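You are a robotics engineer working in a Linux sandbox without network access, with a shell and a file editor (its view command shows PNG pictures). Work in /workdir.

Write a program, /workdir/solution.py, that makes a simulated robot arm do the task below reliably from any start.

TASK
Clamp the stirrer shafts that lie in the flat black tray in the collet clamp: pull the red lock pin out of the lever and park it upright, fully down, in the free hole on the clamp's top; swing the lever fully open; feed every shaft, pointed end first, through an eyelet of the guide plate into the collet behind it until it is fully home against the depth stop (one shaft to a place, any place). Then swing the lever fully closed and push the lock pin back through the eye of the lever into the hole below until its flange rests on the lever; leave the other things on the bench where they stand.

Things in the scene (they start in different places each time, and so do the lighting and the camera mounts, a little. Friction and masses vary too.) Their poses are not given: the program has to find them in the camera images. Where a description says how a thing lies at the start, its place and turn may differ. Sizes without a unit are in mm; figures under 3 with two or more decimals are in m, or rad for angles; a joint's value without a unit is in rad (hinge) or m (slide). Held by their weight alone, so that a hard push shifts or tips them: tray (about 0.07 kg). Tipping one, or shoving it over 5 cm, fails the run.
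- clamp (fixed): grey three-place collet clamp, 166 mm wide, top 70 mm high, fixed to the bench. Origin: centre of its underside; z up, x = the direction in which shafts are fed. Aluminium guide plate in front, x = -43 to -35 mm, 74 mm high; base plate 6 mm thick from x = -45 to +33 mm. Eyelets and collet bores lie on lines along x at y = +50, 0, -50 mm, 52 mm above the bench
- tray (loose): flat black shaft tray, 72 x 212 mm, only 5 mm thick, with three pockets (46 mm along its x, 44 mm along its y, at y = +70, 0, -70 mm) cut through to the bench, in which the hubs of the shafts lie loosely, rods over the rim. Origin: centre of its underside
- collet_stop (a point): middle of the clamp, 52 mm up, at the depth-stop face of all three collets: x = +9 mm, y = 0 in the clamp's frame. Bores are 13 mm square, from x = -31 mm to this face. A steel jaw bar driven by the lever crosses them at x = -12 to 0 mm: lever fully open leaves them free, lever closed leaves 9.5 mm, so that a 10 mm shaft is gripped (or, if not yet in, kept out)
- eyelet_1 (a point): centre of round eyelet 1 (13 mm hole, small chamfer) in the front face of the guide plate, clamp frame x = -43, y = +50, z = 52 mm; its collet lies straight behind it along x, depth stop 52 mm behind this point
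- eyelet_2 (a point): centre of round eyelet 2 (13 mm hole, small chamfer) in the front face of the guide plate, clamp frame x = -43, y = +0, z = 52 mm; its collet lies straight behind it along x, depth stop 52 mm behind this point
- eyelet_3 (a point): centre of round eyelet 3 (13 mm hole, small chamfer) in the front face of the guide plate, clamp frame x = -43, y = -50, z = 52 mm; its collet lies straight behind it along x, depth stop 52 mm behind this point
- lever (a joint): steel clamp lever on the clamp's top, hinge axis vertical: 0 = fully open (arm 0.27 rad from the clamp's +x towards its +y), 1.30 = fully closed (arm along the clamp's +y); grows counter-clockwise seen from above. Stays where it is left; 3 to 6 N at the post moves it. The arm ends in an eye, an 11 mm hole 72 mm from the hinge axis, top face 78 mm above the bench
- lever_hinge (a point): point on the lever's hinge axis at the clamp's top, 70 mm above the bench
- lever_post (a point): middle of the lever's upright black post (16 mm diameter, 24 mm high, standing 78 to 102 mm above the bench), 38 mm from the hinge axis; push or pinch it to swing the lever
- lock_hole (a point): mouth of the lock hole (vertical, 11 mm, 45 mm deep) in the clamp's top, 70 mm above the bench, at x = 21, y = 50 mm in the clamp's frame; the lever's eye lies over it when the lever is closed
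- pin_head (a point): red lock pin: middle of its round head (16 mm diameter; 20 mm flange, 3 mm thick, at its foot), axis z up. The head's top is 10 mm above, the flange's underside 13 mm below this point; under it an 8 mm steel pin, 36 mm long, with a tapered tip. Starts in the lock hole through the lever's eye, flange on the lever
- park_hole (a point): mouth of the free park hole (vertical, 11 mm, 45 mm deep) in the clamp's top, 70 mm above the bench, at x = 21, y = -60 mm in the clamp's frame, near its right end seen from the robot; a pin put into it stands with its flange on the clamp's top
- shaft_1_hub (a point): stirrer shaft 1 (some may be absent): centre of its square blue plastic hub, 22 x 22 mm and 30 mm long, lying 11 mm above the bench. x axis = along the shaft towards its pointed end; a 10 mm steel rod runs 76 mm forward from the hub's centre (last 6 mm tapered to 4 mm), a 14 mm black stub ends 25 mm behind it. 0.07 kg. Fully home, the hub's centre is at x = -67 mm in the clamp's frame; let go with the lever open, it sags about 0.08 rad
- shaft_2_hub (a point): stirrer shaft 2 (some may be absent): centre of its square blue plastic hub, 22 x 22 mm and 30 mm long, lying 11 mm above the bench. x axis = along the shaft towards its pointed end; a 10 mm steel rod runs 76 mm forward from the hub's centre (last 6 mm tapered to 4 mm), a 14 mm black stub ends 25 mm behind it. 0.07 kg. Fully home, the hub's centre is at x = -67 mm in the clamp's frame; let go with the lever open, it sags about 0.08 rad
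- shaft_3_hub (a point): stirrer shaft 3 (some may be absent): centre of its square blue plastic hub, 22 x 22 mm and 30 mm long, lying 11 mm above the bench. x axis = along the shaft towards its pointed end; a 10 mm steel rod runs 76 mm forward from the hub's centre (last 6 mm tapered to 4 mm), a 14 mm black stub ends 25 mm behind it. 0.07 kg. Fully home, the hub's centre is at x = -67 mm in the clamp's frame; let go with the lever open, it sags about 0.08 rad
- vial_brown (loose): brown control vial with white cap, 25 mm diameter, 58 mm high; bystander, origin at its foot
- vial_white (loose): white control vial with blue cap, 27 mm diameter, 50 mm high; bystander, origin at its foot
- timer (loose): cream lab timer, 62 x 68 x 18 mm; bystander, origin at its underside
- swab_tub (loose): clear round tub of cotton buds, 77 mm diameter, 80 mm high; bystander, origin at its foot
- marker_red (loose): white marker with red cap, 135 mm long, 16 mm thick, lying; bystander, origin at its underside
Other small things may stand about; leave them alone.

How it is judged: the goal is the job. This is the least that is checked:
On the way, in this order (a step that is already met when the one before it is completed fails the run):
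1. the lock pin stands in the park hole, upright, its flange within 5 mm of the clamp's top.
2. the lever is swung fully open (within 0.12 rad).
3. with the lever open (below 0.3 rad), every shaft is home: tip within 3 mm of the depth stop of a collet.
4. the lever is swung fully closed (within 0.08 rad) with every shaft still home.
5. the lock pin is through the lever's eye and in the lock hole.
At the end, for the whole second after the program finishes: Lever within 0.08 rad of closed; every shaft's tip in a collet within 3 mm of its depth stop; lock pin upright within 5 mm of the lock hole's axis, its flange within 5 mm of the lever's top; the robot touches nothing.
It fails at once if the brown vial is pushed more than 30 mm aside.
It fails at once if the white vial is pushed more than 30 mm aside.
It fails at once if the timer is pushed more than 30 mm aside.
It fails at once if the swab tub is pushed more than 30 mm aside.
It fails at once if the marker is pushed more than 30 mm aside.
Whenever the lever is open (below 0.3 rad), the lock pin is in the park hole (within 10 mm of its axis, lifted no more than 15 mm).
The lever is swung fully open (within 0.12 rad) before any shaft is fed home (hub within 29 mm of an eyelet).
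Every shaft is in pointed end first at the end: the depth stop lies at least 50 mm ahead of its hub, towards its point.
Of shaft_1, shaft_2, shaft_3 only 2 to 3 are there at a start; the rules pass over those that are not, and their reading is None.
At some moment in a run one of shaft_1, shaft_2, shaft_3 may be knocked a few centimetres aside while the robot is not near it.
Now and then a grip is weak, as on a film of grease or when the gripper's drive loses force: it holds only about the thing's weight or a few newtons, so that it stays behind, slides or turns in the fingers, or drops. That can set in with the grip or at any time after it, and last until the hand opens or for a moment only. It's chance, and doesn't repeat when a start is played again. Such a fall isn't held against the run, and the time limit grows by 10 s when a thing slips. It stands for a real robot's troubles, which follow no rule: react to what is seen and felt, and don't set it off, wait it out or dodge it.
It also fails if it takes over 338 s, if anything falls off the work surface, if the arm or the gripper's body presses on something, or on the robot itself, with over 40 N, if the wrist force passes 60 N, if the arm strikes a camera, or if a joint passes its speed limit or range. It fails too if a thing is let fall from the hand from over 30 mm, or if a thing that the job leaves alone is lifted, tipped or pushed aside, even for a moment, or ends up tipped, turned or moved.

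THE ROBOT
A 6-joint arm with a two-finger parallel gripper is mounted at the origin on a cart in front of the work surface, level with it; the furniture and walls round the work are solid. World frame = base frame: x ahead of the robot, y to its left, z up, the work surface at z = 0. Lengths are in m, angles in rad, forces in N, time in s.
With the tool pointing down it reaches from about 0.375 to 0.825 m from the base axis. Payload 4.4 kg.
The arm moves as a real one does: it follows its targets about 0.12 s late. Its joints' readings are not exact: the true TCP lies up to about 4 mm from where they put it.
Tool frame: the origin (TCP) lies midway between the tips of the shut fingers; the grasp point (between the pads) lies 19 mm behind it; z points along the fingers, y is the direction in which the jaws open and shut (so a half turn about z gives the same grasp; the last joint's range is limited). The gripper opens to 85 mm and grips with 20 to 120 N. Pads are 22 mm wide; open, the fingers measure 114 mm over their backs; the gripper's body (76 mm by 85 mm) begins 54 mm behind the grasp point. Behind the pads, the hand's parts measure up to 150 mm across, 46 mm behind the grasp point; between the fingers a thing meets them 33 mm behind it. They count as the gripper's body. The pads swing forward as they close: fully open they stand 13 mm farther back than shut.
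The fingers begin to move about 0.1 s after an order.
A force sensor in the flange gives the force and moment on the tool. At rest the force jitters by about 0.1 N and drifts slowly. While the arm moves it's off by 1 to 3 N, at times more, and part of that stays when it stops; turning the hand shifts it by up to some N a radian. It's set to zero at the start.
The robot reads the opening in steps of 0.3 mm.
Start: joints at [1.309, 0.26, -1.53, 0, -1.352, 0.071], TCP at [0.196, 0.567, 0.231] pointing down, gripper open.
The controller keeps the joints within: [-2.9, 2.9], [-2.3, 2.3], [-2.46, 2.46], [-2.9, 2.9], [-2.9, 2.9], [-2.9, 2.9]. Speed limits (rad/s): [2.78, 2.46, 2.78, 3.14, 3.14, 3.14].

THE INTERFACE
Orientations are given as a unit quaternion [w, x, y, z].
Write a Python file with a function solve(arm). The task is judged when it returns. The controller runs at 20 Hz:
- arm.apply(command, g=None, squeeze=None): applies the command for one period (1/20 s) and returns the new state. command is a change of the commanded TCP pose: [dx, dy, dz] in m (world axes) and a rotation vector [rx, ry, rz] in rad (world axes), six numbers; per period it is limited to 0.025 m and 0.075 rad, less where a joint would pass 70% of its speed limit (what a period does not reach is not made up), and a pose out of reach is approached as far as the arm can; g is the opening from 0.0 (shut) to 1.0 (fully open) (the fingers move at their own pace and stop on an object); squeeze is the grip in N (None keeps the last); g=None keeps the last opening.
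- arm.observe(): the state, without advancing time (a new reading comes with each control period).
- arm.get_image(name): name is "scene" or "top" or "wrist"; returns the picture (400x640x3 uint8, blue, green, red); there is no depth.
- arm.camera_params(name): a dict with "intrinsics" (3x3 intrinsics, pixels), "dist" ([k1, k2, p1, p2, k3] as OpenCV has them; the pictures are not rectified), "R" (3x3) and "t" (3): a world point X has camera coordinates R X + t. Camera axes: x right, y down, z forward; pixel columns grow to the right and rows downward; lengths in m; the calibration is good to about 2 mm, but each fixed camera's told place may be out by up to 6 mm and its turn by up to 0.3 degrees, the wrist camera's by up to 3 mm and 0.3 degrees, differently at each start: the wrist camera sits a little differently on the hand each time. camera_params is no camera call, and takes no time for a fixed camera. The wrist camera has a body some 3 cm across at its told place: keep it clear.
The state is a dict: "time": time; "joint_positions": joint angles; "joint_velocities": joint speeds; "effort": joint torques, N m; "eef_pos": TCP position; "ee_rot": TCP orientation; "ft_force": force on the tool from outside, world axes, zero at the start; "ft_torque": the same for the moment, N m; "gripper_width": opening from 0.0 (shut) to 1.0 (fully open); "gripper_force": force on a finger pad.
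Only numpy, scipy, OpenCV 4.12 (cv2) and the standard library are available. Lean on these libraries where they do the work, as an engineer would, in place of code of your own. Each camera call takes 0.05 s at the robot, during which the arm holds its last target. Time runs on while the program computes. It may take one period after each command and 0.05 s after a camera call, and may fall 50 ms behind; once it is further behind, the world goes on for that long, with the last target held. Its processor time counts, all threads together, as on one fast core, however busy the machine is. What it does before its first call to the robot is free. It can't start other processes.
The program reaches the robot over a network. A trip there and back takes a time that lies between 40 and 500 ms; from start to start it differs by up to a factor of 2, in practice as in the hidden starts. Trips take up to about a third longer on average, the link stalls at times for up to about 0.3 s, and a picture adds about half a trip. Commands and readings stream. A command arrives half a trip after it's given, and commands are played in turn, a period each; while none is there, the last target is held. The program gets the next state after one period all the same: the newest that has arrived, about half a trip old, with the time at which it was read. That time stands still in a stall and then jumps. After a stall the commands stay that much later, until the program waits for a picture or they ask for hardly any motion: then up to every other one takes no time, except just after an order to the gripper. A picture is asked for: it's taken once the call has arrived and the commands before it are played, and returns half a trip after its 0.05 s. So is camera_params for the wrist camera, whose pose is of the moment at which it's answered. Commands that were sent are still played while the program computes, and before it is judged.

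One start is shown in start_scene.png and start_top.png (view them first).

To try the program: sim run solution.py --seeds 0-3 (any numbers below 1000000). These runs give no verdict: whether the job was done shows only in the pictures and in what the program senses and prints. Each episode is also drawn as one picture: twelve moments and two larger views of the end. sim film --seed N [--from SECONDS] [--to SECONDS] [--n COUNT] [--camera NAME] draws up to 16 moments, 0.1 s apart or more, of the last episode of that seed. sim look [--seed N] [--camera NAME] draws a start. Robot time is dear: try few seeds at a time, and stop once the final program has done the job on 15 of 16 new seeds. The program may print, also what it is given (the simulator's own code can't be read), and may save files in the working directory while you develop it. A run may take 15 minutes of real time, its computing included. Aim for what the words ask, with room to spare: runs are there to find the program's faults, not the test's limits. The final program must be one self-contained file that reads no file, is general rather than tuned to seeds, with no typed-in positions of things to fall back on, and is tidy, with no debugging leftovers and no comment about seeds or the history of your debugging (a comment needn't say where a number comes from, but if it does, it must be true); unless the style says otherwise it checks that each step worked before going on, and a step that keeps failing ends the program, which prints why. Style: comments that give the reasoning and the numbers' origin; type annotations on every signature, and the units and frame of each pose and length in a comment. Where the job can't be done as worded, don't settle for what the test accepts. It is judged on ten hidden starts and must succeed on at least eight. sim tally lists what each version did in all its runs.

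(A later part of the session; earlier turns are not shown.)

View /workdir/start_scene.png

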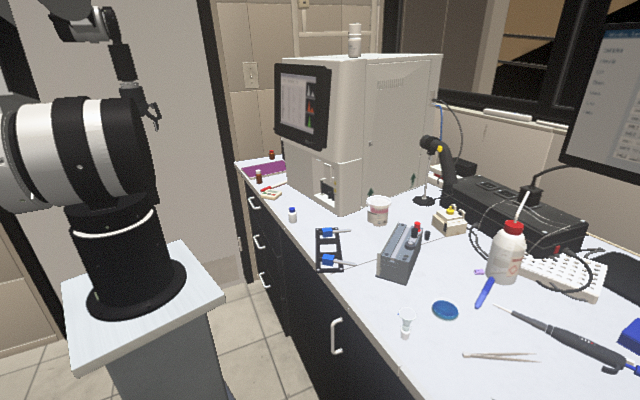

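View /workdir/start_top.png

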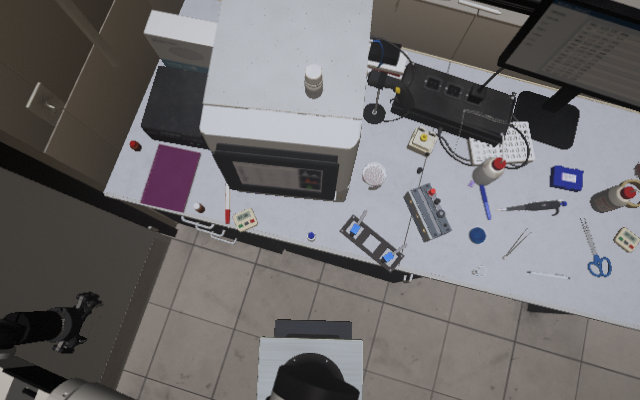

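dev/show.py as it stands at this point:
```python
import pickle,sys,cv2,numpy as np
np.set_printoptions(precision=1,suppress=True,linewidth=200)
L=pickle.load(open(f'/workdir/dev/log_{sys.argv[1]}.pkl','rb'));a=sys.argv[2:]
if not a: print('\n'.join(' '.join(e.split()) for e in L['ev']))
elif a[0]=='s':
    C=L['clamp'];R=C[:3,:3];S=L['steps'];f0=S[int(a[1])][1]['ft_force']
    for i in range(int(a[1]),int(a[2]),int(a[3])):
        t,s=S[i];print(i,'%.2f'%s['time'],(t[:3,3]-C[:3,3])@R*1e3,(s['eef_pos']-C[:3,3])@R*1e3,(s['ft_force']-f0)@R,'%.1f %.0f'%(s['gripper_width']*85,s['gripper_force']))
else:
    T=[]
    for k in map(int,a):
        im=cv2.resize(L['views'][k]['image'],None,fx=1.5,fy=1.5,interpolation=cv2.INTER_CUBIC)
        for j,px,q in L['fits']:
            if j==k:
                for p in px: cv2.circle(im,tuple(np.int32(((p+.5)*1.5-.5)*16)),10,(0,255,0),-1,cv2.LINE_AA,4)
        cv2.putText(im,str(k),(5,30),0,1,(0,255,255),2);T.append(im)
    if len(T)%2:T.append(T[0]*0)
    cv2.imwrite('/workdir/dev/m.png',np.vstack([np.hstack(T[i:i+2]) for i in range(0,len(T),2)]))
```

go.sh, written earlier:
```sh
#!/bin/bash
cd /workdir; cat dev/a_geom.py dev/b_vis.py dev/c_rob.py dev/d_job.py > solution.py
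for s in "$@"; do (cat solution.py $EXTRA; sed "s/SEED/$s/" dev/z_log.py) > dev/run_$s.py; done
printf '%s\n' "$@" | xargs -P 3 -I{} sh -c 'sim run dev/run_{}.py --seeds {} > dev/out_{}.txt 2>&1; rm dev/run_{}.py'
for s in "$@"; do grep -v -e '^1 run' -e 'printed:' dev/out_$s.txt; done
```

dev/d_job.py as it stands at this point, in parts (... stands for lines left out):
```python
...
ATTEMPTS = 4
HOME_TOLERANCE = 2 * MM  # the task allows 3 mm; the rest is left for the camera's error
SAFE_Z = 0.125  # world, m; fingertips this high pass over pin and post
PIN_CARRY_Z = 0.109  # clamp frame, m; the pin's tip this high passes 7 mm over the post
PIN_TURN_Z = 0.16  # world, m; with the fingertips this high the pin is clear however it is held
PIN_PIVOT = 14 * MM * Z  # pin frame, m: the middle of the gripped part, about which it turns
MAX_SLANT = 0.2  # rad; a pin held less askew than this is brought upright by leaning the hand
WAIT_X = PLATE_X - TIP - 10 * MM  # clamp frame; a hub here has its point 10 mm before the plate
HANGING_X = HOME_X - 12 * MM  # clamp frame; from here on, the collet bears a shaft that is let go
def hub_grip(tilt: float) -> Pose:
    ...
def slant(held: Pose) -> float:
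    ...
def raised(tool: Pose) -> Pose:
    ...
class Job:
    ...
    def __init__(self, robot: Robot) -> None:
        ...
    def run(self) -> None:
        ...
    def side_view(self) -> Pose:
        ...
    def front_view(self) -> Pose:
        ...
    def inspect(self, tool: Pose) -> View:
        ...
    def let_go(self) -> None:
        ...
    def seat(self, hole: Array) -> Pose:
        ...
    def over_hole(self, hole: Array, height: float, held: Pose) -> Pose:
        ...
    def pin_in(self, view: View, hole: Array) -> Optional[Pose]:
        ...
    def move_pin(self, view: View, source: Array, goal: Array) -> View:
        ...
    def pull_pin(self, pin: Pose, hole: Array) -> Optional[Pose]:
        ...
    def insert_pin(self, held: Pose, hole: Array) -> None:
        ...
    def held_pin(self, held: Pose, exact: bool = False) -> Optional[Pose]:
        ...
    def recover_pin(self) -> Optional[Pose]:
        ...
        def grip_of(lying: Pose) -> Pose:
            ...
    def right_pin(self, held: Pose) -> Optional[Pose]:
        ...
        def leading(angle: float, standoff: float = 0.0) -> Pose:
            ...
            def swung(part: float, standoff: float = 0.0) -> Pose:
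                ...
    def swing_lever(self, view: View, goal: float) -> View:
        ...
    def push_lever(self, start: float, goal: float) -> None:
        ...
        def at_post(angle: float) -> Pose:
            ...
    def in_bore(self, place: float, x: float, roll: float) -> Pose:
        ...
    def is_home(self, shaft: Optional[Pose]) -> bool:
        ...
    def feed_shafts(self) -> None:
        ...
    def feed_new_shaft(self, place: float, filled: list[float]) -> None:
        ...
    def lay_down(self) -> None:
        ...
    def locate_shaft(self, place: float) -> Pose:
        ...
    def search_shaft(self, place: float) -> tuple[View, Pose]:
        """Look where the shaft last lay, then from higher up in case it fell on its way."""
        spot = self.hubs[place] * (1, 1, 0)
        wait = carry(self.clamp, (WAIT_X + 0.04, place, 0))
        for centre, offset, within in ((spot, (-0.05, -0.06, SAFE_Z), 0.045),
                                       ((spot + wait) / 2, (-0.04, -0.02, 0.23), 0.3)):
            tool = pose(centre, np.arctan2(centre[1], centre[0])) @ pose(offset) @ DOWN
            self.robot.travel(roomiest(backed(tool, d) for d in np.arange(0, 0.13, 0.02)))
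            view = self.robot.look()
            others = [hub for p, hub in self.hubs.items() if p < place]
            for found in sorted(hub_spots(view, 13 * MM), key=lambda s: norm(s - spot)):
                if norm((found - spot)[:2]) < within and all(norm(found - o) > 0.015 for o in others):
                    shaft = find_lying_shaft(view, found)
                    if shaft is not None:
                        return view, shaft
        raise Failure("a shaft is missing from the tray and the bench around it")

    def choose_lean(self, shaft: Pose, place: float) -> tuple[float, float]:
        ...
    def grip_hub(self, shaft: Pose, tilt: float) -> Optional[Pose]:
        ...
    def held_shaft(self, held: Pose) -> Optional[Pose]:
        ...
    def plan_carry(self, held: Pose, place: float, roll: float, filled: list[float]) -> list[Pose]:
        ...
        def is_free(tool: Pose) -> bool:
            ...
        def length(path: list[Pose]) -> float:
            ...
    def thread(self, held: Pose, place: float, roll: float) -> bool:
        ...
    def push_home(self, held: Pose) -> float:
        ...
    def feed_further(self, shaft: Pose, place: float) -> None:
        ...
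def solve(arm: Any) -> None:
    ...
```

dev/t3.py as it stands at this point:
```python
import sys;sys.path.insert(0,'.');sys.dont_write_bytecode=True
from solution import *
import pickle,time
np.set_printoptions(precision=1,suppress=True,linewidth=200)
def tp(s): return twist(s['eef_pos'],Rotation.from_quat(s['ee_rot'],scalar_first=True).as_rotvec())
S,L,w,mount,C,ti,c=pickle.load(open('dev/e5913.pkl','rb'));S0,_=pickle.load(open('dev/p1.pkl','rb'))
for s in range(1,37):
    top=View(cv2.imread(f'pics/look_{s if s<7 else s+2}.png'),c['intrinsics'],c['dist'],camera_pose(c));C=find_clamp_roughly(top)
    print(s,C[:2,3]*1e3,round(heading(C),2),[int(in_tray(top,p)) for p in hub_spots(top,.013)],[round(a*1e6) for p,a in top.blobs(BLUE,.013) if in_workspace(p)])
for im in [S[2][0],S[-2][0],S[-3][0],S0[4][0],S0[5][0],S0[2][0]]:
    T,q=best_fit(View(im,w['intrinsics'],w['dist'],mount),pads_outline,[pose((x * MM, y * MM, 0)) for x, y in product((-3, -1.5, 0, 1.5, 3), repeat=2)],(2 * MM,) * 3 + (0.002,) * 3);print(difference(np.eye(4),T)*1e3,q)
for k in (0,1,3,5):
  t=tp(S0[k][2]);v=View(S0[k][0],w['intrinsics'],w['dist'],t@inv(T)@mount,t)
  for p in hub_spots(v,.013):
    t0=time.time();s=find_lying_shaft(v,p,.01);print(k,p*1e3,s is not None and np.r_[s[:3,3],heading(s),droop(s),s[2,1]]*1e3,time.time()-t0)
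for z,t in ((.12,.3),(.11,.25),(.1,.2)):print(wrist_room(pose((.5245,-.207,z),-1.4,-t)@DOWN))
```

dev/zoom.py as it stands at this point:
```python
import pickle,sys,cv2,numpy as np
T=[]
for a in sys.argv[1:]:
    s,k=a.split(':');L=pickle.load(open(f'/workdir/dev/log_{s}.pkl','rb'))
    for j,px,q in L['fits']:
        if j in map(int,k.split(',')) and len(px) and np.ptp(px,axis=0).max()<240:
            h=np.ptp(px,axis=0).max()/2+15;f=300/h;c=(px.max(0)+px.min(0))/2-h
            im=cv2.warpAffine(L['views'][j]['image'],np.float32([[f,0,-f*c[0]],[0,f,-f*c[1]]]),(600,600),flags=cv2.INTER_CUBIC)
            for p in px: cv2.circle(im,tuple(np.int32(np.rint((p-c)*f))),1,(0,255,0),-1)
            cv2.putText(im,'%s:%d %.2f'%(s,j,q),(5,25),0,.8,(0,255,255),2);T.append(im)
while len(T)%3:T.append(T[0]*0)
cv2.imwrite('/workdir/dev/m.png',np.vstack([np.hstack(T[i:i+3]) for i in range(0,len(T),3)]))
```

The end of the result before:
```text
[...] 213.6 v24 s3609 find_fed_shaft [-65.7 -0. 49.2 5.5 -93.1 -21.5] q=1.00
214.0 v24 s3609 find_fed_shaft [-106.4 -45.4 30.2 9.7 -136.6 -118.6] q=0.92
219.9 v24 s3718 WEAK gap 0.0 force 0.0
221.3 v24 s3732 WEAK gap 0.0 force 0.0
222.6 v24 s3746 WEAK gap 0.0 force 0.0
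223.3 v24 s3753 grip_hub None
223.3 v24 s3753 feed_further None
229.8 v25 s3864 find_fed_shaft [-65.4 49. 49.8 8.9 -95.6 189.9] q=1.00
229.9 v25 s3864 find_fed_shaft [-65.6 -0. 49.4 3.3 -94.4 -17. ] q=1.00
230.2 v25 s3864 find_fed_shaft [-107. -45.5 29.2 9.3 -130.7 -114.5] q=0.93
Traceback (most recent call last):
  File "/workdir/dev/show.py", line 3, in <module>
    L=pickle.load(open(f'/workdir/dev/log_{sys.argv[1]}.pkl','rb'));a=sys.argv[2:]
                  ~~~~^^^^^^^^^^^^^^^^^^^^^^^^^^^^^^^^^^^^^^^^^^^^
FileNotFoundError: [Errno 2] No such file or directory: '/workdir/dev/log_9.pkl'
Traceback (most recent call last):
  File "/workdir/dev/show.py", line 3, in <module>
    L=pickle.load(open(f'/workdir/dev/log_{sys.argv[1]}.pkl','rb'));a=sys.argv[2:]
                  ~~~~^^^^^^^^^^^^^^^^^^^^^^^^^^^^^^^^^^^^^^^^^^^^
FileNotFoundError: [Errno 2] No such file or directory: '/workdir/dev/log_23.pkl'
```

```bash
cd /workdir; sed -i 's/^PIN_LENGTH = .*/PIN_WIDTH = 16 * MM  # of the head\nPIN_LENGTH = 36 * MM  # below the flange/' dev/a_geom.py; sed -i 's/|| exit/|| exit 1/' dev/go.sh
python3 - <<'E'
exec(open('dev/ed.py').read())
block('d_job.py','            others = [hub','        raise Failure("a shaft is missing','''            for found in sorted(hub_spots(view, 13 * MM), key=rank):
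                x, y, _ = carry(inv(self.clamp), found)
                is_fed = x > HANGING_X and abs(y) < 0.09
                if norm((found - spot)[:2]) < within and not is_fed:
                    shaft = find_lying_shaft(view, found)
                    if shaft is not None:
                        return view, shaft
''')
sub('d_job.py','''        for centre, offset, within in ((spot''','''
        def rank(hub: Array) -> tuple[bool, float]:
            """Nearest first, but hubs (world, m) that are meant for later places last."""
            later = any(norm(hub - other) < 0.02 for p, other in self.hubs.items() if p < place)
            return later, norm(hub - spot)

        for centre, offset, within in ((spot''')
E
EXTRA=dev/x_pin.py dev/go.sh 3 5 6 && for s in 3 5 6; do python3 dev/show.py $s | tail -n +8; done && EXTRA=dev/x_sh.py dev/go.sh 9 16 23 && for s in 9 16 23; do python3 dev/show.py $s | tail -n +16| grep -v -e clamp -e 'fed_shaft None' -e moved -e 'fed_shaft . *-6[4-7]'; done
```

```text
seed 3: ran (90.83 s, 1.85 s of it while the program computed)
  peaks (forces smoothed over 0.04 s; joint_speed as a share of its limit): {'wrist_N': 15.8, 'joint_speed': 0.4}
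    Gave up: test over, pin parked.
    lag 0.29 2 shafts room 82 ['75.1 recover_pin [ -3.4 0.1 -7.5 -0.2 -168.1 2.7] q=0.94']
seed 3 drawn, picture: /workdir/pics/film_32_3.png
seed 5: ran (56.38 s, 1.02 s of it while the program computed)
  peaks (forces smoothed over 0.04 s; joint_speed as a share of its limit): {'wrist_N': 47.32, 'joint_speed': 0.4}
    Gave up: test over, pin parked.
    lag 0.43 2 shafts room 78 []
seed 5 drawn, picture: /workdir/pics/film_30_5.png
seed 6: ran (131.48 s, 3.57 s of it while the program computed)
  peaks (forces smoothed over 0.04 s; joint_speed as a share of its limit): {'wrist_N': 18.44, 'joint_speed': 0.44}
    Gave up: the pin is in neither hole and is not to be seen around the clamp.
    lag 0.36 2 shafts room 31 ['60.8 recover_pin None q=0.73', '78.3 WEAK gap 15.2 force 2.1', '80.8 WEAK gap 15.2 force 1.3', '116.2 recover_pin None q=0.92']
seed 6 drawn, picture: /workdir/pics/film_31_6.png
27.0 v3 s449 clamp ([-0.1 0.1 -0.2 -0.5 0.8 2.2] 1.000)
27.2 v3 s449 pin_in None q=0.48
27.4 v3 s449 pin_in None q=0.37
30.5 v4 s492 find_lying_pin [ 250.7 8.8 15.1 2961. -1451.9 -2951.3] q=0.74
61.2 v7 s1065 held_pin [ -4.7 -0.3 -6.1 0.1 377.7 0.9] q=0.70
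75.1 v9 s1325 held_pin [ -3.4 0.1 -7.5 -0.2 -168.1 2.7] q=0.94
75.1 v9 s1325 right_pin [ -3.4 0.1 -7.5 -0.2 -168.1 2.7] q=0.94
75.1 v9 s1325 recover_pin [ -3.4 0.1 -7.5 -0.2 -168.1 2.7] q=0.94
78.6 v10 s1388 held_pin [ -3.7 0.2 -8. -0.2 -167.5 4.2] q=0.89
84.4 v10 s1504 insert_pin None q=0.89
89.2 v11 s1586 clamp ([-2. -1.6 -0.2 2. -1.1 1.7] 0.865)
89.3 v11 s1586 pin_in [ 22.1 -57.9 70. 1570.8 8. 2.4] q=1.00
89.3 v11 s1586 move_pin View(image=a q=1.00
39.8 v4 s668 right_pin [ 1.9 0. -14. 0.1 -132.9 -1.5] q=0.98
42.5 v5 s711 held_pin [ 2. 0. -13.9 0.1 -134.9 -1.1] q=0.94
49.5 v5 s852 insert_pin None q=0.94
54.8 v6 s937 clamp ([ 0. 0.3 0.2 -0.7 -0.1 3.8] 0.823)
54.8 v6 s937 pin_in [ 21.2 -59.1 70. 1570.8 19.7 -0.4] q=0.98
54.8 v6 s937 move_pin View(image=a q=0.98
29.5 v3 s461 clamp ([-0. 0.1 0. 0.1 0.7 1.9] 1.000)
29.7 v3 s461 pin_in None q=0.35
29.9 v3 s461 pin_in None q=0.39
33.2 v4 s505 find_lying_pin [ -9.1 -7.7 82.8 418.5 -1316.9 -42.9] q=0.73
60.8 v7 s985 held_pin None
60.8 v7 s985 right_pin None
60.8 v7 s985 recover_pin None q=0.73
64.0 v8 s1030 clamp ([-0. 0. 0.1 0. 0.3 0.6] 1.000)
64.2 v8 s1030 pin_in None q=0.35
64.5 v8 s1030 pin_in None q=0.43
67.7 v9 s1074 find_lying_pin [ 19.7 -174.9 16.1 1480.8 -1423.1 -3061.3] q=0.74
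78.3 v10 s1253 WEAK gap 15.2 force 2.1
80.8 v10 s1271 WEAK gap 15.2 force 1.3
104.2 v12 s1665 held_pin [ 4.7 -0. -10. -0. 376. 0.2] q=0.92
116.2 v14 s1882 held_pin None
116.2 v14 s1882 right_pin None q=0.92
116.2 v14 s1882 recover_pin None q=0.92
120.9 v15 s1937 clamp ([-0. 0. -0.1 -0.1 0.4 0.3] 1.000)
121.2 v15 s1937 pin_in None q=0.34
121.4 v15 s1937 pin_in None q=0.38
124.2 v16 s1981 find_lying_pin None
126.9 v17 s2025 find_lying_pin None
129.9 v18 s2075 find_lying_pin None
seed 9: ran (190.78 s, 4.66 s of it while the program computed)
  peaks (forces smoothed over 0.04 s; joint_speed as a share of its limit): {'wrist_N': 19.26, 'joint_speed': 0.4}
    Gave up: test over, shafts home.
    lag 0.28 3 shafts room 12 ['53.2 moved 29', '72.8 thread False q=0.92', '86.2 moved 192', '116.6 moved 7', '162.5 moved 3']
seed 9 drawn, picture: /workdir/pics/film_35_9.png
seed 16: ran (254.86 s, 6.95 s of it while the program computed)
  peaks (forces smoothed over 0.04 s; joint_speed as a share of its limit): {'wrist_N': 24.01, 'joint_speed': 0.41}
    Gave up: test over, shafts home.
    lag 0.33 3 shafts room 21 ['54.9 moved 10', '72.8 thread False q=0.88', '86.4 moved 149', '127.7 moved 9', '139.3 thread False', '158.9 moved 1', '189.8 moved 9', '210.0 thread False q=0.90', '224.9 moved 132']
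seed 16 drawn, picture: /workdir/pics/film_33_16.png
seed 23: ran (236.49 s, 5.78 s of it while the program computed)
  peaks (forces smoothed over 0.04 s; joint_speed as a share of its limit): {'wrist_N': 20.77, 'joint_speed': 0.4}
    Gave up: test over, shafts home.
    lag 0.26 3 shafts room 19 ['53.7 moved 2', '67.6 held_shaft None q=0.20', '67.6 thread False q=0.20', '79.8 moved 160', '109.9 moved 14', '129.9 thread False q=0.97', '142.2 moved 122', '173.6 moved 5', '185.8 thread False', '208.1 moved 2']
seed 23 drawn, picture: /workdir/pics/film_34_23.png
53.2 v6 s940 find_lying_shaft [-200.5 -118.8 11.3 469.1 36.8 4.6] q=0.92
53.2 v6 s940 choose_lean (0.000 0.300)
55.6 v7 s979 locate_shaft [-201.2 -119. 11.1 468.1 32. -5.2] q=0.92
55.7 v7 s979 choose_lean (0.000 0.300)
60.5 v7 s1066 grip_hub [ 0.9 0. 2.1 0. -0.5 -0. ]
62.8 v7 s1112 plan_carry ([ -129.9 50.6 50. 0.2 0.5 -2841.6])
65.9 v8 s1165 held_shaft [ 0.8 -0.1 2. 0.5 -0.5 0.1] q=0.92
72.8 v8 s1291 push_home -0.100
72.8 v8 s1291 thread False q=0.92
79.0 v9 s1391 find_fed_shaft [-104.4 46.9 17.6 54.6 -472.9 57.6] q=0.97
86.2 v11 s1505 find_lying_shaft [-105.2 47.5 12.4 61.8 -440.5 41.4] q=0.96
86.2 v11 s1505 choose_lean (0.000 0.300)
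89.6 v12 s1560 locate_shaft [-105.5 46.8 14.8 51. -470.5 58. ] q=0.96
89.6 v12 s1560 choose_lean (0.000 0.300)
94.4 v12 s1646 grip_hub [-0.6 0. 1.7 -0. 0.8 -0. ]
98.5 v12 s1727 plan_carry ([ -128.4 50.5 50.4 -0.2 -0.8 -2841.6])
99.7 v13 s1741 held_shaft [-0.2 -0.1 2.2 -2.3 0.8 -0.5] q=0.91
107.4 v13 s1895 push_home -0.067
107.4 v13 s1895 thread True q=0.91
116.6 v15 s2044 find_lying_shaft [-210.7 -47.1 10.9 518. 15.1 6.9] q=0.95
116.6 v15 s2044 choose_lean (0.000 0.100)
118.9 v16 s2084 locate_shaft [-211.5 -47.2 10.3 516.5 7. -5.2] q=0.95
118.9 v16 s2084 choose_lean (0.000 0.100)
123.9 v16 s2171 grip_hub [ 0.3 0. 1.7 -0. 0.4 -0. ]
126.2 v16 s2218 plan_carry ([ -190.3 -29.8 50.3 -0. -0.4 -3041.6] [ -129.3 0.2 50.3 -0. -0.4 -3041.6])
129.2 v17 s2268 held_shaft [ 0.3 -0. 1.7 0.9 0.4 -0.1] q=0.96
137.2 v17 s2413 push_home -0.100
139.7 v18 s2453 held_shaft [ -2.3 -0.5 -6.5 4.8 -95.5 -3.2] q=0.71
143.2 v18 s2523 push_home -0.118
145.2 v19 s2554 held_shaft [ -2.3 -0.6 -6.8 7.3 -95.5 -7.6] q=0.90
153.1 v19 s2712 push_home -0.067
153.1 v19 s2712 thread True q=0.90
162.5 v21 s2865 find_lying_shaft [-243.7 17.7 10.9 524.8 48.9 3.9] q=0.94
162.5 v21 s2865 choose_lean (-0.080 0.000)
165.1 v22 s2905 locate_shaft [-244.5 17.6 10. 524.3 24.4 -5.5] q=0.94
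165.1 v22 s2905 choose_lean (0.000 0.000)
170.0 v22 s2992 grip_hub [ 1. 0. 1.8 0. -0. -0. ]
172.6 v22 s3043 plan_carry ([ -166. -50. 50.2 -0. 0. -3141.6] [ -130. -50. 50.2 -0. 0. -3141.6])
175.9 v23 s3101 held_shaft [ 0.8 -0. 1.8 2.2 -0. 0.5] q=0.96
183.8 v23 s3257 push_home -0.066
183.8 v23 s3257 thread True q=0.96
54.9 v6 s957 find_lying_shaft [-149.1 -115. 11.4 759. 25.2 20.7] q=0.96
54.9 v6 s957 choose_lean (0.000 0.300)
57.5 v7 s1000 locate_shaft [-149.7 -115.4 12. 761. 28.9 -1.5] q=0.96
57.5 v7 s1000 choose_lean (0.000 0.300)
62.5 v7 s1088 grip_hub [ 0.3 0. 1.8 -0. 0.3 -0. ]
64.9 v7 s1136 plan_carry ([ -129.3 50.5 50.3 -0.1 -0.3 -2841.6])
67.8 v8 s1184 held_shaft [-0.1 -0. 0.9 0.5 0.3 -0.1] q=0.88
72.8 v8 s1271 push_home -0.100
72.8 v8 s1271 thread False q=0.88
86.4 v11 s1483 find_lying_shaft [-111.2 29.4 9.8 528.6 21.2 10.9] q=1.00
86.4 v11 s1483 choose_lean (0.320 0.000)
89.7 v12 s1539 locate_shaft [-111.6 29.4 10.7 530.2 15.6 -4.2] q=1.00
89.7 v12 s1539 choose_lean (0.320 0.000)
94.8 v12 s1627 grip_hub [ 0.2 -0. -1.9 0. -319. -0. ]
97.3 v12 s1678 plan_carry ([-110.6 30.4 114. 528.8 335.6 3137.2] [ -128.3 50.5 113.8 0. 319. -3141.6] [ -128.6 50. 53.8 0. 319. -3141.6])
101.7 v13 s1755 held_shaft [ -1.1 0. -5.3 -2.8 -304.9 0.4] q=0.97
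104.1 v13 s1802 push_home -0.120
106.3 v14 s1833 held_shaft [ -1.2 0. -5.3 -1.6 -304.9 0.1] q=0.97
108.5 v14 s1879 push_home -0.121
110.7 v15 s1910 held_shaft [ -1.2 0. -5.4 -1.4 -304.9 -0.5] q=0.98
118.0 v15 s2056 push_home -0.069
118.0 v15 s2056 thread True q=0.98
127.7 v17 s2207 find_lying_shaft [-197.9 -51.8 12.4 629.9 46.7 17.9] q=0.95
127.7 v17 s2207 choose_lean (-0.080 0.200)
130.3 v18 s2250 locate_shaft [-198.8 -51.7 10.8 628. 23.8 -2.8] q=0.95
130.3 v18 s2250 choose_lean (-0.080 0.200)
135.4 v18 s2339 grip_hub [ 0.7 0. 1.2 -0. 79.5 -0. ]
137.8 v18 s2387 plan_carry ([ -129.6 0.3 50.8 -15.8 -77.9 -2941. ])
139.3 v18 s2417 thread False
158.9 v20 s2764 find_lying_shaft [-197.7 -51.8 12.8 641.4 59.7 14.6] q=0.94
158.9 v20 s2764 choose_lean (-0.080 0.200)
161.4 v21 s2806 locate_shaft [-198.6 -51.7 11.8 639.8 63.4 -4.8] q=0.94
161.4 v21 s2806 choose_lean (-0.080 0.200)
166.5 v21 s2895 grip_hub [ 0.6 0. 1. -0. 80. -0. ]
169.0 v21 s2944 plan_carry ([ -129.5 0.2 51. -15.9 -78.4 -2941. ])
171.3 v22 s2980 held_shaft [ 0.5 -0. -0.2 -2. 80. -0.2] q=0.95
179.4 v22 s3141 push_home -0.066
179.4 v22 s3141 thread True q=0.95
189.8 v24 s3306 find_lying_shaft [-239.2 5.3 10.6 421.5 41. 11.8] q=0.99
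189.8 v24 s3306 choose_lean (-0.080 0.000)
192.8 v25 s3349 locate_shaft [-240.4 5.3 9.2 419.6 24.6 -4.4] q=0.99
192.8 v25 s3349 choose_lean (-0.080 0.000)
197.8 v25 s3438 grip_hub [ 0.2 0. 1.1 -0. 80.1 -0. ]
199.6 v25 s3473 plan_carry ([ -165.1 -50. 50.9 -0. -80.1 -3141.6] [ -129.1 -50. 50.9 -0. -80.1 -3141.6])
203.0 v26 s3529 held_shaft [ 0.6 -0.1 1.5 2.9 80.1 -0.4] q=0.90
210.0 v26 s3656 push_home -0.100
210.0 v26 s3656 thread False q=0.90
224.7 v29 s3877 find_lying_shaft None q=0.51
224.9 v29 s3877 find_lying_shaft [-119.5 -50.8 12.9 -115.3 14.5 -11.6] q=0.98
224.9 v29 s3877 choose_lean (0.000 0.000)
228.0 v30 s3929 locate_shaft [-119. -50.5 10.2 -111.9 9.4 -8.1] q=0.98
228.0 v30 s3929 choose_lean (0.000 0.000)
233.1 v30 s4019 grip_hub [ 0.2 0. 1.8 -0. 0.8 -0. ]
235.6 v30 s4070 plan_carry ([-118.5 -50.2 110.7 -111.9 9.4 3133.5] [ -129.2 -49.6 110.2 0. -0.8 -3141.6] [ -129.2 -50. 50.2 0. -0.8 -3141.6])
239.6 v31 s4137 held_shaft [ 0.4 0. 1. -1.7 0.8 0.3] q=0.96
247.5 v31 s4294 push_home -0.066
247.5 v31 s4294 thread True q=0.96
53.7 v6 s947 find_lying_shaft [-170.2 -119.9 8.6 1058.9 14.2 -12.8] q=0.99
53.7 v6 s947 choose_lean (0.000 0.300)
56.1 v7 s988 locate_shaft [-170.2 -120.7 10.3 1067.2 39.7 -7. ] q=0.99
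56.2 v7 s988 choose_lean (0.000 0.300)
60.9 v7 s1072 grip_hub [ 0.7 0. 1.8 -0. 0.2 -0. ]
63.4 v7 s1122 plan_carry ([ -129.7 50.5 50.3 -0.1 -0.2 -2841.6])
67.6 v8 s1187 held_shaft None q=0.20
67.6 v8 s1187 thread False q=0.20
79.8 v11 s1393 find_lying_shaft [-124.4 33.5 9.8 78.6 11.3 0.8] q=1.00
79.8 v11 s1393 choose_lean (0.160 0.000)
82.8 v12 s1446 locate_shaft [-125.4 33.7 9.5 77.6 -24.2 -5. ] q=1.00
82.8 v12 s1446 choose_lean (0.160 0.000)
87.6 v12 s1531 grip_hub [ 0.2 0. 0. 0. -158.9 -0. ]
90.2 v12 s1582 plan_carry ([ -165.2 -10. 52. 0. 158.9 -3141.6] [ -129.2 50. 52. 0. 158.9 -3141.6])
93.6 v13 s1640 held_shaft [ 0.5 0. -0.9 -1. -158.9 0.9] q=0.97
101.1 v13 s1790 push_home -0.067
101.1 v13 s1790 thread True q=0.97
109.9 v15 s1932 find_lying_shaft [-208.2 -80.8 9.6 691.3 5.9 20.3] q=0.95
109.9 v15 s1932 choose_lean (-0.080 0.200)
112.2 v16 s1970 locate_shaft [-208.9 -81. 8.8 691.4 -6.3 -5.4] q=0.95
112.2 v16 s1970 choose_lean (0.000 0.200)
117.0 v16 s2055 grip_hub [ 0.7 0. 1.5 -0. 0.8 -0. ]
119.6 v16 s2106 plan_carry ([ -190.7 -59.7 50.5 -0.2 -0.8 -2941.6] [ -129.7 0.3 50.5 -0.2 -0.8 -2941.6])
123.1 v17 s2165 held_shaft [ 0.9 0. 1.6 -0.2 0.8 0.1] q=0.97
129.9 v17 s2288 push_home -0.100
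129.9 v17 s2288 thread False q=0.97
142.2 v20 s2483 find_lying_shaft [-116.2 -0.6 18.9 -87.5 16.3 32. ] q=0.92
142.2 v20 s2483 choose_lean (0.080 0.000)
145.1 v21 s2534 locate_shaft [-117.2 0.9 11.8 -90.4 11.5 -2.4] q=0.92
145.1 v21 s2534 choose_lean (0.080 0.000)
150.0 v21 s2622 grip_hub [ 0.4 0. 0.9 0. -78.9 -0. ]
152.5 v21 s2672 plan_carry ([-117.7 1.2 110.7 -90.6 91.5 3139.1] [ -129.6 0.2 111.2 0. 78.9 -3141.6] [ -129.4 0. 51.2 0. 78.9 -3141.6])
156.4 v22 s2739 held_shaft [ 0.4 0. -2.1 -1.8 -131.5 0.5] q=0.92
164.0 v22 s2892 push_home -0.067
164.0 v22 s2892 thread True q=0.92
173.6 v24 s3051 find_lying_shaft [-279.5 -32.1 8.4 916.4 18.1 -11.3] q=1.00
173.6 v24 s3051 choose_lean (-0.080 0.100)
175.9 v25 s3092 locate_shaft [-279.9 -32.7 8.6 922.1 28.1 -4.3] q=1.00
175.9 v25 s3092 choose_lean (-0.080 0.100)
180.7 v25 s3177 grip_hub [ 0.8 0. 1.4 -0. 79. -0. ]
183.2 v25 s3226 plan_carry ([ -165.7 -49.9 50.6 -7.9 -78.6 -3041.3] [ -129.7 -49.9 50.6 -7.9 -78.6 -3041.3])
185.8 v25 s3279 thread False
208.1 v27 s3686 find_lying_shaft [-277.8 -31.3 8.6 929.2 24. -12. ] q=1.00
208.1 v27 s3686 choose_lean (-0.080 0.100)
210.7 v28 s3726 locate_shaft [-278.4 -31.8 8.3 932.8 27.1 -5.1] q=1.00
210.8 v28 s3726 choose_lean (-0.080 0.100)
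215.6 v28 s3811 grip_hub [ 1. 0. 1.4 -0. 79. -0. ]
218.1 v28 s3861 plan_carry ([ -165.8 -49.9 50.6 -7.9 -78.6 -3041.3] [ -129.8 -49.9 50.6 -7.9 -78.6 -3041.3])
221.5 v29 s3920 held_shaft [ 1. 0. 1.1 0.6 79. 0.1] q=0.99
229.1 v29 s4072 push_home -0.066
229.1 v29 s4072 thread True q=0.99
```

```bash
cd /workdir; python3 dev/show.py 5 | head -9;  python3 dev/show.py 5 s 400 860 6 | awk '{print}' | cut -c1-100 | python3 -c "
import sys,re
for l in sys.stdin:
    f=list(map(float,re.findall(r'\[([^\]]*)\]',l)[2].split()))
    if max(map(abs,f))>3: print(l,end='')"; python3 dev/show.py 5 s 330 440 5
cat > dev/t8.py <<'E'
exec(open('dev/t3.py').read().split("for s in range")[0])
import re
for s in (9,16,23,4,25,20,26):
    L=pickle.load(open(f'dev/log_{s}.pkl','rb'))
    for e in L['ev']:
        if 'grip_hub [' in e: a=np.array(re.findall(r'\[(.*)\]',e)[0].split(),float)*1e-3;h=DOWN@pose(a[:3],*a[3:])
        if 'held_shaft [' in e:
            v=View(**L['views'][int(e.split()[1][1:])]);T,q=best_fit(v,shaft_outline,[v.tool@h],(1e-3,5e-4,1e-4,.003,.001,.01));T=DOWN@inv(v.tool)@T
            print(s,a[[0,2,4]]*1e3,np.r_[T[[0,2],3],droop(T)]*1e3,round(q,2),' '.join(e.split()[4:]))
E
python3 dev/t8.py
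```

```text
9.7 v0 s156 pads [ 2.4 1.1 -1. -1.4 -1.2 2.3] 1.00
11.1 v1 s174 clamp ([ 4.5 3.9 -2.1 64.4 2.4 3.1] 1.000)
11.3 v1 s174 pin_in None q=0.36
11.4 v1 s174 pin_in [ 21.7 49.7 78. 1570.8 1.6 0.8] q=0.96
19.3 v1 s311 pull_pin [-0.6 -0. -6.7 -0.6 1.1 0.2]
25.3 v2 s398 held_pin [ 4.3 -0.1 -13.7 -0.6 -234.8 -3.3] q=0.98
39.8 v4 s668 held_pin [ 1.9 0. -14. 0.1 -132.9 -1.5] q=0.98
39.8 v4 s668 right_pin [ 1.9 0. -14. 0.1 -132.9 -1.5] q=0.98
42.5 v5 s711 held_pin [ 2. 0. -13.9 0.1 -134.9 -1.1] q=0.94
568 34.31 [ 21.  -91.1  97.1] [ 20.5 -93.3  97.4] [-0.5 -4.2  0.8] 13.3 31
574 34.61 [ 21.  -89.8  97.2] [ 20.6 -91.8  97.6] [-0.5 -4.5  0.6] 13.3 31
580 34.88 [ 21.  -88.9  97.2] [ 20.5 -90.6  97.7] [ 0.1 -4.2 -0.1] 13.3 31
586 35.23 [ 21.  -88.2  97.3] [ 20.6 -89.   97.8] [-0.5 -4.8  0.4] 13.3 31
592 35.45 [ 21.  -87.9  97.3] [ 20.5 -88.4  97.8] [-0.1 -3.8  0.2] 13.3 31
598 35.83 [ 21.  -87.9  97.3] [ 20.5 -87.8  97.8] [-0.3 -4.8  0.5] 13.3 31
604 36.12 [ 21.  -88.1  99.3] [ 20.5 -87.6  97.8] [-0.7 -4.7  0.6] 13.3 31
610 36.38 [ 21.  -88.2 100. ] [ 20.1 -88.   98. ] [ 0.1 -4.2 -0.4] 13.3 31
616 36.71 [ 21.  -88.3 100.8] [ 19.8 -88.2  98.2] [ 0.4 -4.  -0.6] 13.3 31
622 36.99 [ 21.  -88.4 101.6] [ 19.9 -88.2  99.4] [-0.3 -4.  -0.9] 13.3 31
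628 37.19 [ 21.  -88.7 104.8] [ 20.4 -87.7 101.6] [-0.4 -4.4 -0.8] 13.3 31
634 37.60 [ 20.9 -90.4 119.6] [ 20.6 -88.  102.2] [ 0.1 -4.3 -0.7] 13.3 31
820 47.98 [ 21.3 -57.8  86.2] [ 20.7 -57.3  88.8] [ 0.7 -3.3  0.8] 13.3 31
826 48.33 [ 21.4 -57.9  85.5] [ 20.7 -57.4  86.9] [ 1.2 -4.   0.8] 13.3 31
832 48.62 [ 21.4 -58.   84.8] [ 20.7 -57.3  86.7] [ 1.2 -4.4  1.3] 13.3 31
838 48.93 [ 21.4 -58.1  84.1] [ 20.8 -57.2  86.1] [ 1.8 -5.3  1. ] 13.3 31
844 49.17 [ 21.5 -58.3  83.6] [ 20.6 -57.4  85.1] [ 1.9 -4.6  1. ] 13.3 31
850 49.46 [ 21.5 -58.4  83.6] [ 20.6 -57.4  84.5] [ 2.3 -5.3  1.1] 13.3 31
856 49.85 [ 21.5 -58.4  83.6] [ 20.5 -57.4  84.2] [ 2.4 -5.6  1.1] 13.3 31
330 20.36 [ 21.   16.2 151.4] [ 20.3  24.9 153.2] [0. 0. 0.] 14.1 25
335 20.60 [ 21.   16.2 151.4] [ 21.1  16.7 153.7] [-0.7  0.2  0.1] 14.1 25
340 21.22 [ 21.   16.2 151.4] [ 21.2  16.5 153.2] [-0.1  0.1  0.4] 21.9 0
345 21.73 [ 21.   16.2 151.4] [ 21.3  16.5 153.2] [-0.1  0.   2.6] 13.3 25
350 22.26 [ 21.   13.  151.5] [ 21.2  16.4 152.6] [-0.2  0.3 14.1] 13.3 26
355 22.52 [ 21.   -2.3 151.5] [ 21.2  16.4 152.6] [ 0.   0.3 13.8] 13.3 26
360 22.79 [ 21.  -26.4 151.6] [ 21.8  11.9 150.6] [-2.2 -0.6 42.3] 13.3 30
365 23.02 [ 21.  -48.2 151.7] [ 20.3  -6.1 146.9] [-0.8  1.9  6.7] 13.3 32
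370 23.28 [ 21.1 -58.3 151.7] [ 20.1 -33.2 149. ] [-1.6 -1.8 -0.7] 13.3 31
375 23.52 [ 21.1 -59.1 151.4] [ 21.4 -48.4 153.5] [-1.5 -0.3  0.1] 13.3 31
380 23.79 [ 21.1 -59.1 143.1] [ 20.5 -58.7 152. ] [-0.3 -0.3 -0.2] 13.3 31
385 24.05 [ 21.1 -59.1 128.8] [ 21.6 -57.8 151.7] [-0.4 -0.3  0.2] 13.3 31
390 24.28 [ 21.1 -59.2 122.8] [ 21.6 -57.9 142.8] [-1.1 -0.3  0.6] 13.3 31
395 24.48 [ 21.1 -59.2 122.7] [ 20.4 -59.3 128.4] [-0.7  0.3 -1.4] 13.3 31
400 25.43 [ 21.  -59.2 124.5] [ 20.5 -59.2 122.4] [-0.4  0.1 -0.1] 13.3 31
405 25.68 [ 21.  -59.2 125.1] [ 20.5 -59.2 122.4] [-0.5 -0.1 -0. ] 13.3 31
410 25.95 [ 21.  -59.1 125.7] [ 21.1 -58.7 124.5] [-0.5 -0.4 -0.2] 13.3 31
415 26.20 [ 21.  -59.1 131.7] [ 21.1 -58.7 125.3] [-0.9 -0.1 -0.1] 13.3 31
420 26.43 [ 21.  -59.  147.5] [ 19.8 -59.9 125.3] [-0.7  0.  -0.9] 13.3 31
425 26.68 [ 21.  -58.9 160.3] [ 18.7 -60.9 132.6] [-1.2 -0.4 -0.2] 13.3 31
430 26.93 [ 21.  -58.9 162.4] [ 21.  -58.4 152.8] [-0.7 -0.2  0.5] 13.3 31
435 27.19 [ 20.9 -65.  162.4] [ 21.  -58.3 162.9] [-0.9 -0.  -0.2] 13.3 31
9 [ 0.9  2.1 -0.5] [ 0.9  2.  -0.1] 0.91 [ 0.8 -0.1 2. 0.5 -0.5 0.1] q=0.92
9 [-0.6  1.7  0.8] [-0.4  1.8  0.5] 0.92 [-0.2 -0.1 2.2 -2.3 0.8 -0.5] q=0.91
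9 [0.3 1.7 0.4] [0.4 1.7 1. ] 0.92 [ 0.3 -0. 1.7 0.9 0.4 -0.1] q=0.96
9 [0.3 1.7 0.4] [-0.3  1.7  0.4] 0.6 [ -2.3 -0.5 -6.5 4.8 -95.5 -3.2] q=0.71
9 [0.3 1.7 0.4] [-0.3  1.6  0.4] 0.55 [ -2.3 -0.6 -6.8 7.3 -95.5 -7.6] q=0.90
9 [ 1.   1.8 -0. ] [0.8 1.8 0.8] 0.89 [ 0.8 -0. 1.8 2.2 -0. 0.5] q=0.96
16 [0.3 1.8 0.3] [0.3 1.5 1.2] 0.81 [-0.1 -0. 0.9 0.5 0.3 -0.1] q=0.88
16 [   0.2   -1.9 -319. ] [   0.8   -1.9 -319.3] 0.61 [ -1.1 0. -5.3 -2.8 -304.9 0.4] q=0.97
16 [   0.2   -1.9 -319. ] [   0.8   -1.9 -319.3] 0.63 [ -1.2 0. -5.3 -1.6 -304.9 0.1] q=0.97
16 [   0.2   -1.9 -319. ] [   0.8   -1.9 -319.3] 0.63 [ -1.2 0. -5.4 -1.4 -304.9 -0.5] q=0.98
16 [ 0.6  1.  80. ] [ 0.7  0.8 79.5] 0.73 [ 0.5 -0. -0.2 -2. 80. -0.2] q=0.95
16 [ 0.2  1.1 80.1] [ 0.5  1.2 80.4] 0.89 [ 0.6 -0.1 1.5 2.9 80.1 -0.4] q=0.90
16 [0.2 1.8 0.8] [0.6 1.5 0.9] 0.9 [ 0.4 0. 1. -1.7 0.8 0.3] q=0.96
23 [   0.2    0.  -158.9] [   0.6   -0.2 -159.2] 0.88 [ 0.5 0. -0.9 -1. -158.9 0.9] q=0.97
23 [0.7 1.5 0.8] [0.7 1.5 0. ] 0.9 [ 0.9 0. 1.6 -0.2 0.8 0.1] q=0.97
23 [  0.4   0.9 -78.9] [  0.5   0.6 -78.2] 0.65 [ 0.4 0. -2.1 -1.8 -131.5 0.5] q=0.92
23 [ 1.   1.4 79. ] [ 1.   1.4 78.2] 0.86 [ 1. 0. 1.1 0.6 79. 0.1] q=0.99
4 [-0.9  0.9 80.4] [-1.7  1.  80.5] 0.31 [ -4.9 0.1 -10.9 -10.8 335. -4.6] q=0.94
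4 [0.8 1.6 0.7] [0.9 1.8 1.1] 0.96 [ 1. 0. 2.4 -0.1 0.7 -0.4] q=0.98
4 [ 0.9  1.8 78.6] [ 1.3  1.9 79.1] 0.87 [ 1.5 -0. 2.7 4.1 78.6 0.5] q=0.91
25 [0.3 1.7 0.3] [0.1 1.5 0.5] 0.99 [-0. 0. 1. -0.6 0.3 -0.5] q=1.00
25 [0.4 1.7 0.5] [0.4 1.5 0.3] 0.99 [ 0.3 0. 1.1 0.5 0.5 -0.8] q=1.00
25 [0.3 1.8 0.3] [ 0.2  1.6 -0.1] 0.98 [ 0.1 -0. 0.9 -0.8 0.3 -0.3] q=1.00
20 [ 0.8  2.1 -0.2] [1.  2.  0.5] 0.91 [ 0.9 -0. 2. 0.4 -0.2 -0. ] q=0.93
20 [ 0.1  0.9 80.4] [ 0.8  0.8 79.6] 0.85 [ 0.7 -0. 0.2 1. 80.4 -0.2] q=0.89
26 [0.3 1.8 0.3] [0.4 1.5 1.1] 0.92 [ 0.2 0. 1.2 -1.3 0.3 -0.2] q=0.99
26 [ -2.1  -0.5 162. ] [ -1.   -0.6 161.4] 0.94 [ -0.8 0.1 -0.4 -1.7 162. -0.1] q=1.00
26 [ -0.3  -0.2 161. ] [ -0.2  -0.4 160.9] 0.92 [ -0.4 0.1 -0.8 -1.2 161. -0.2] q=0.97
```

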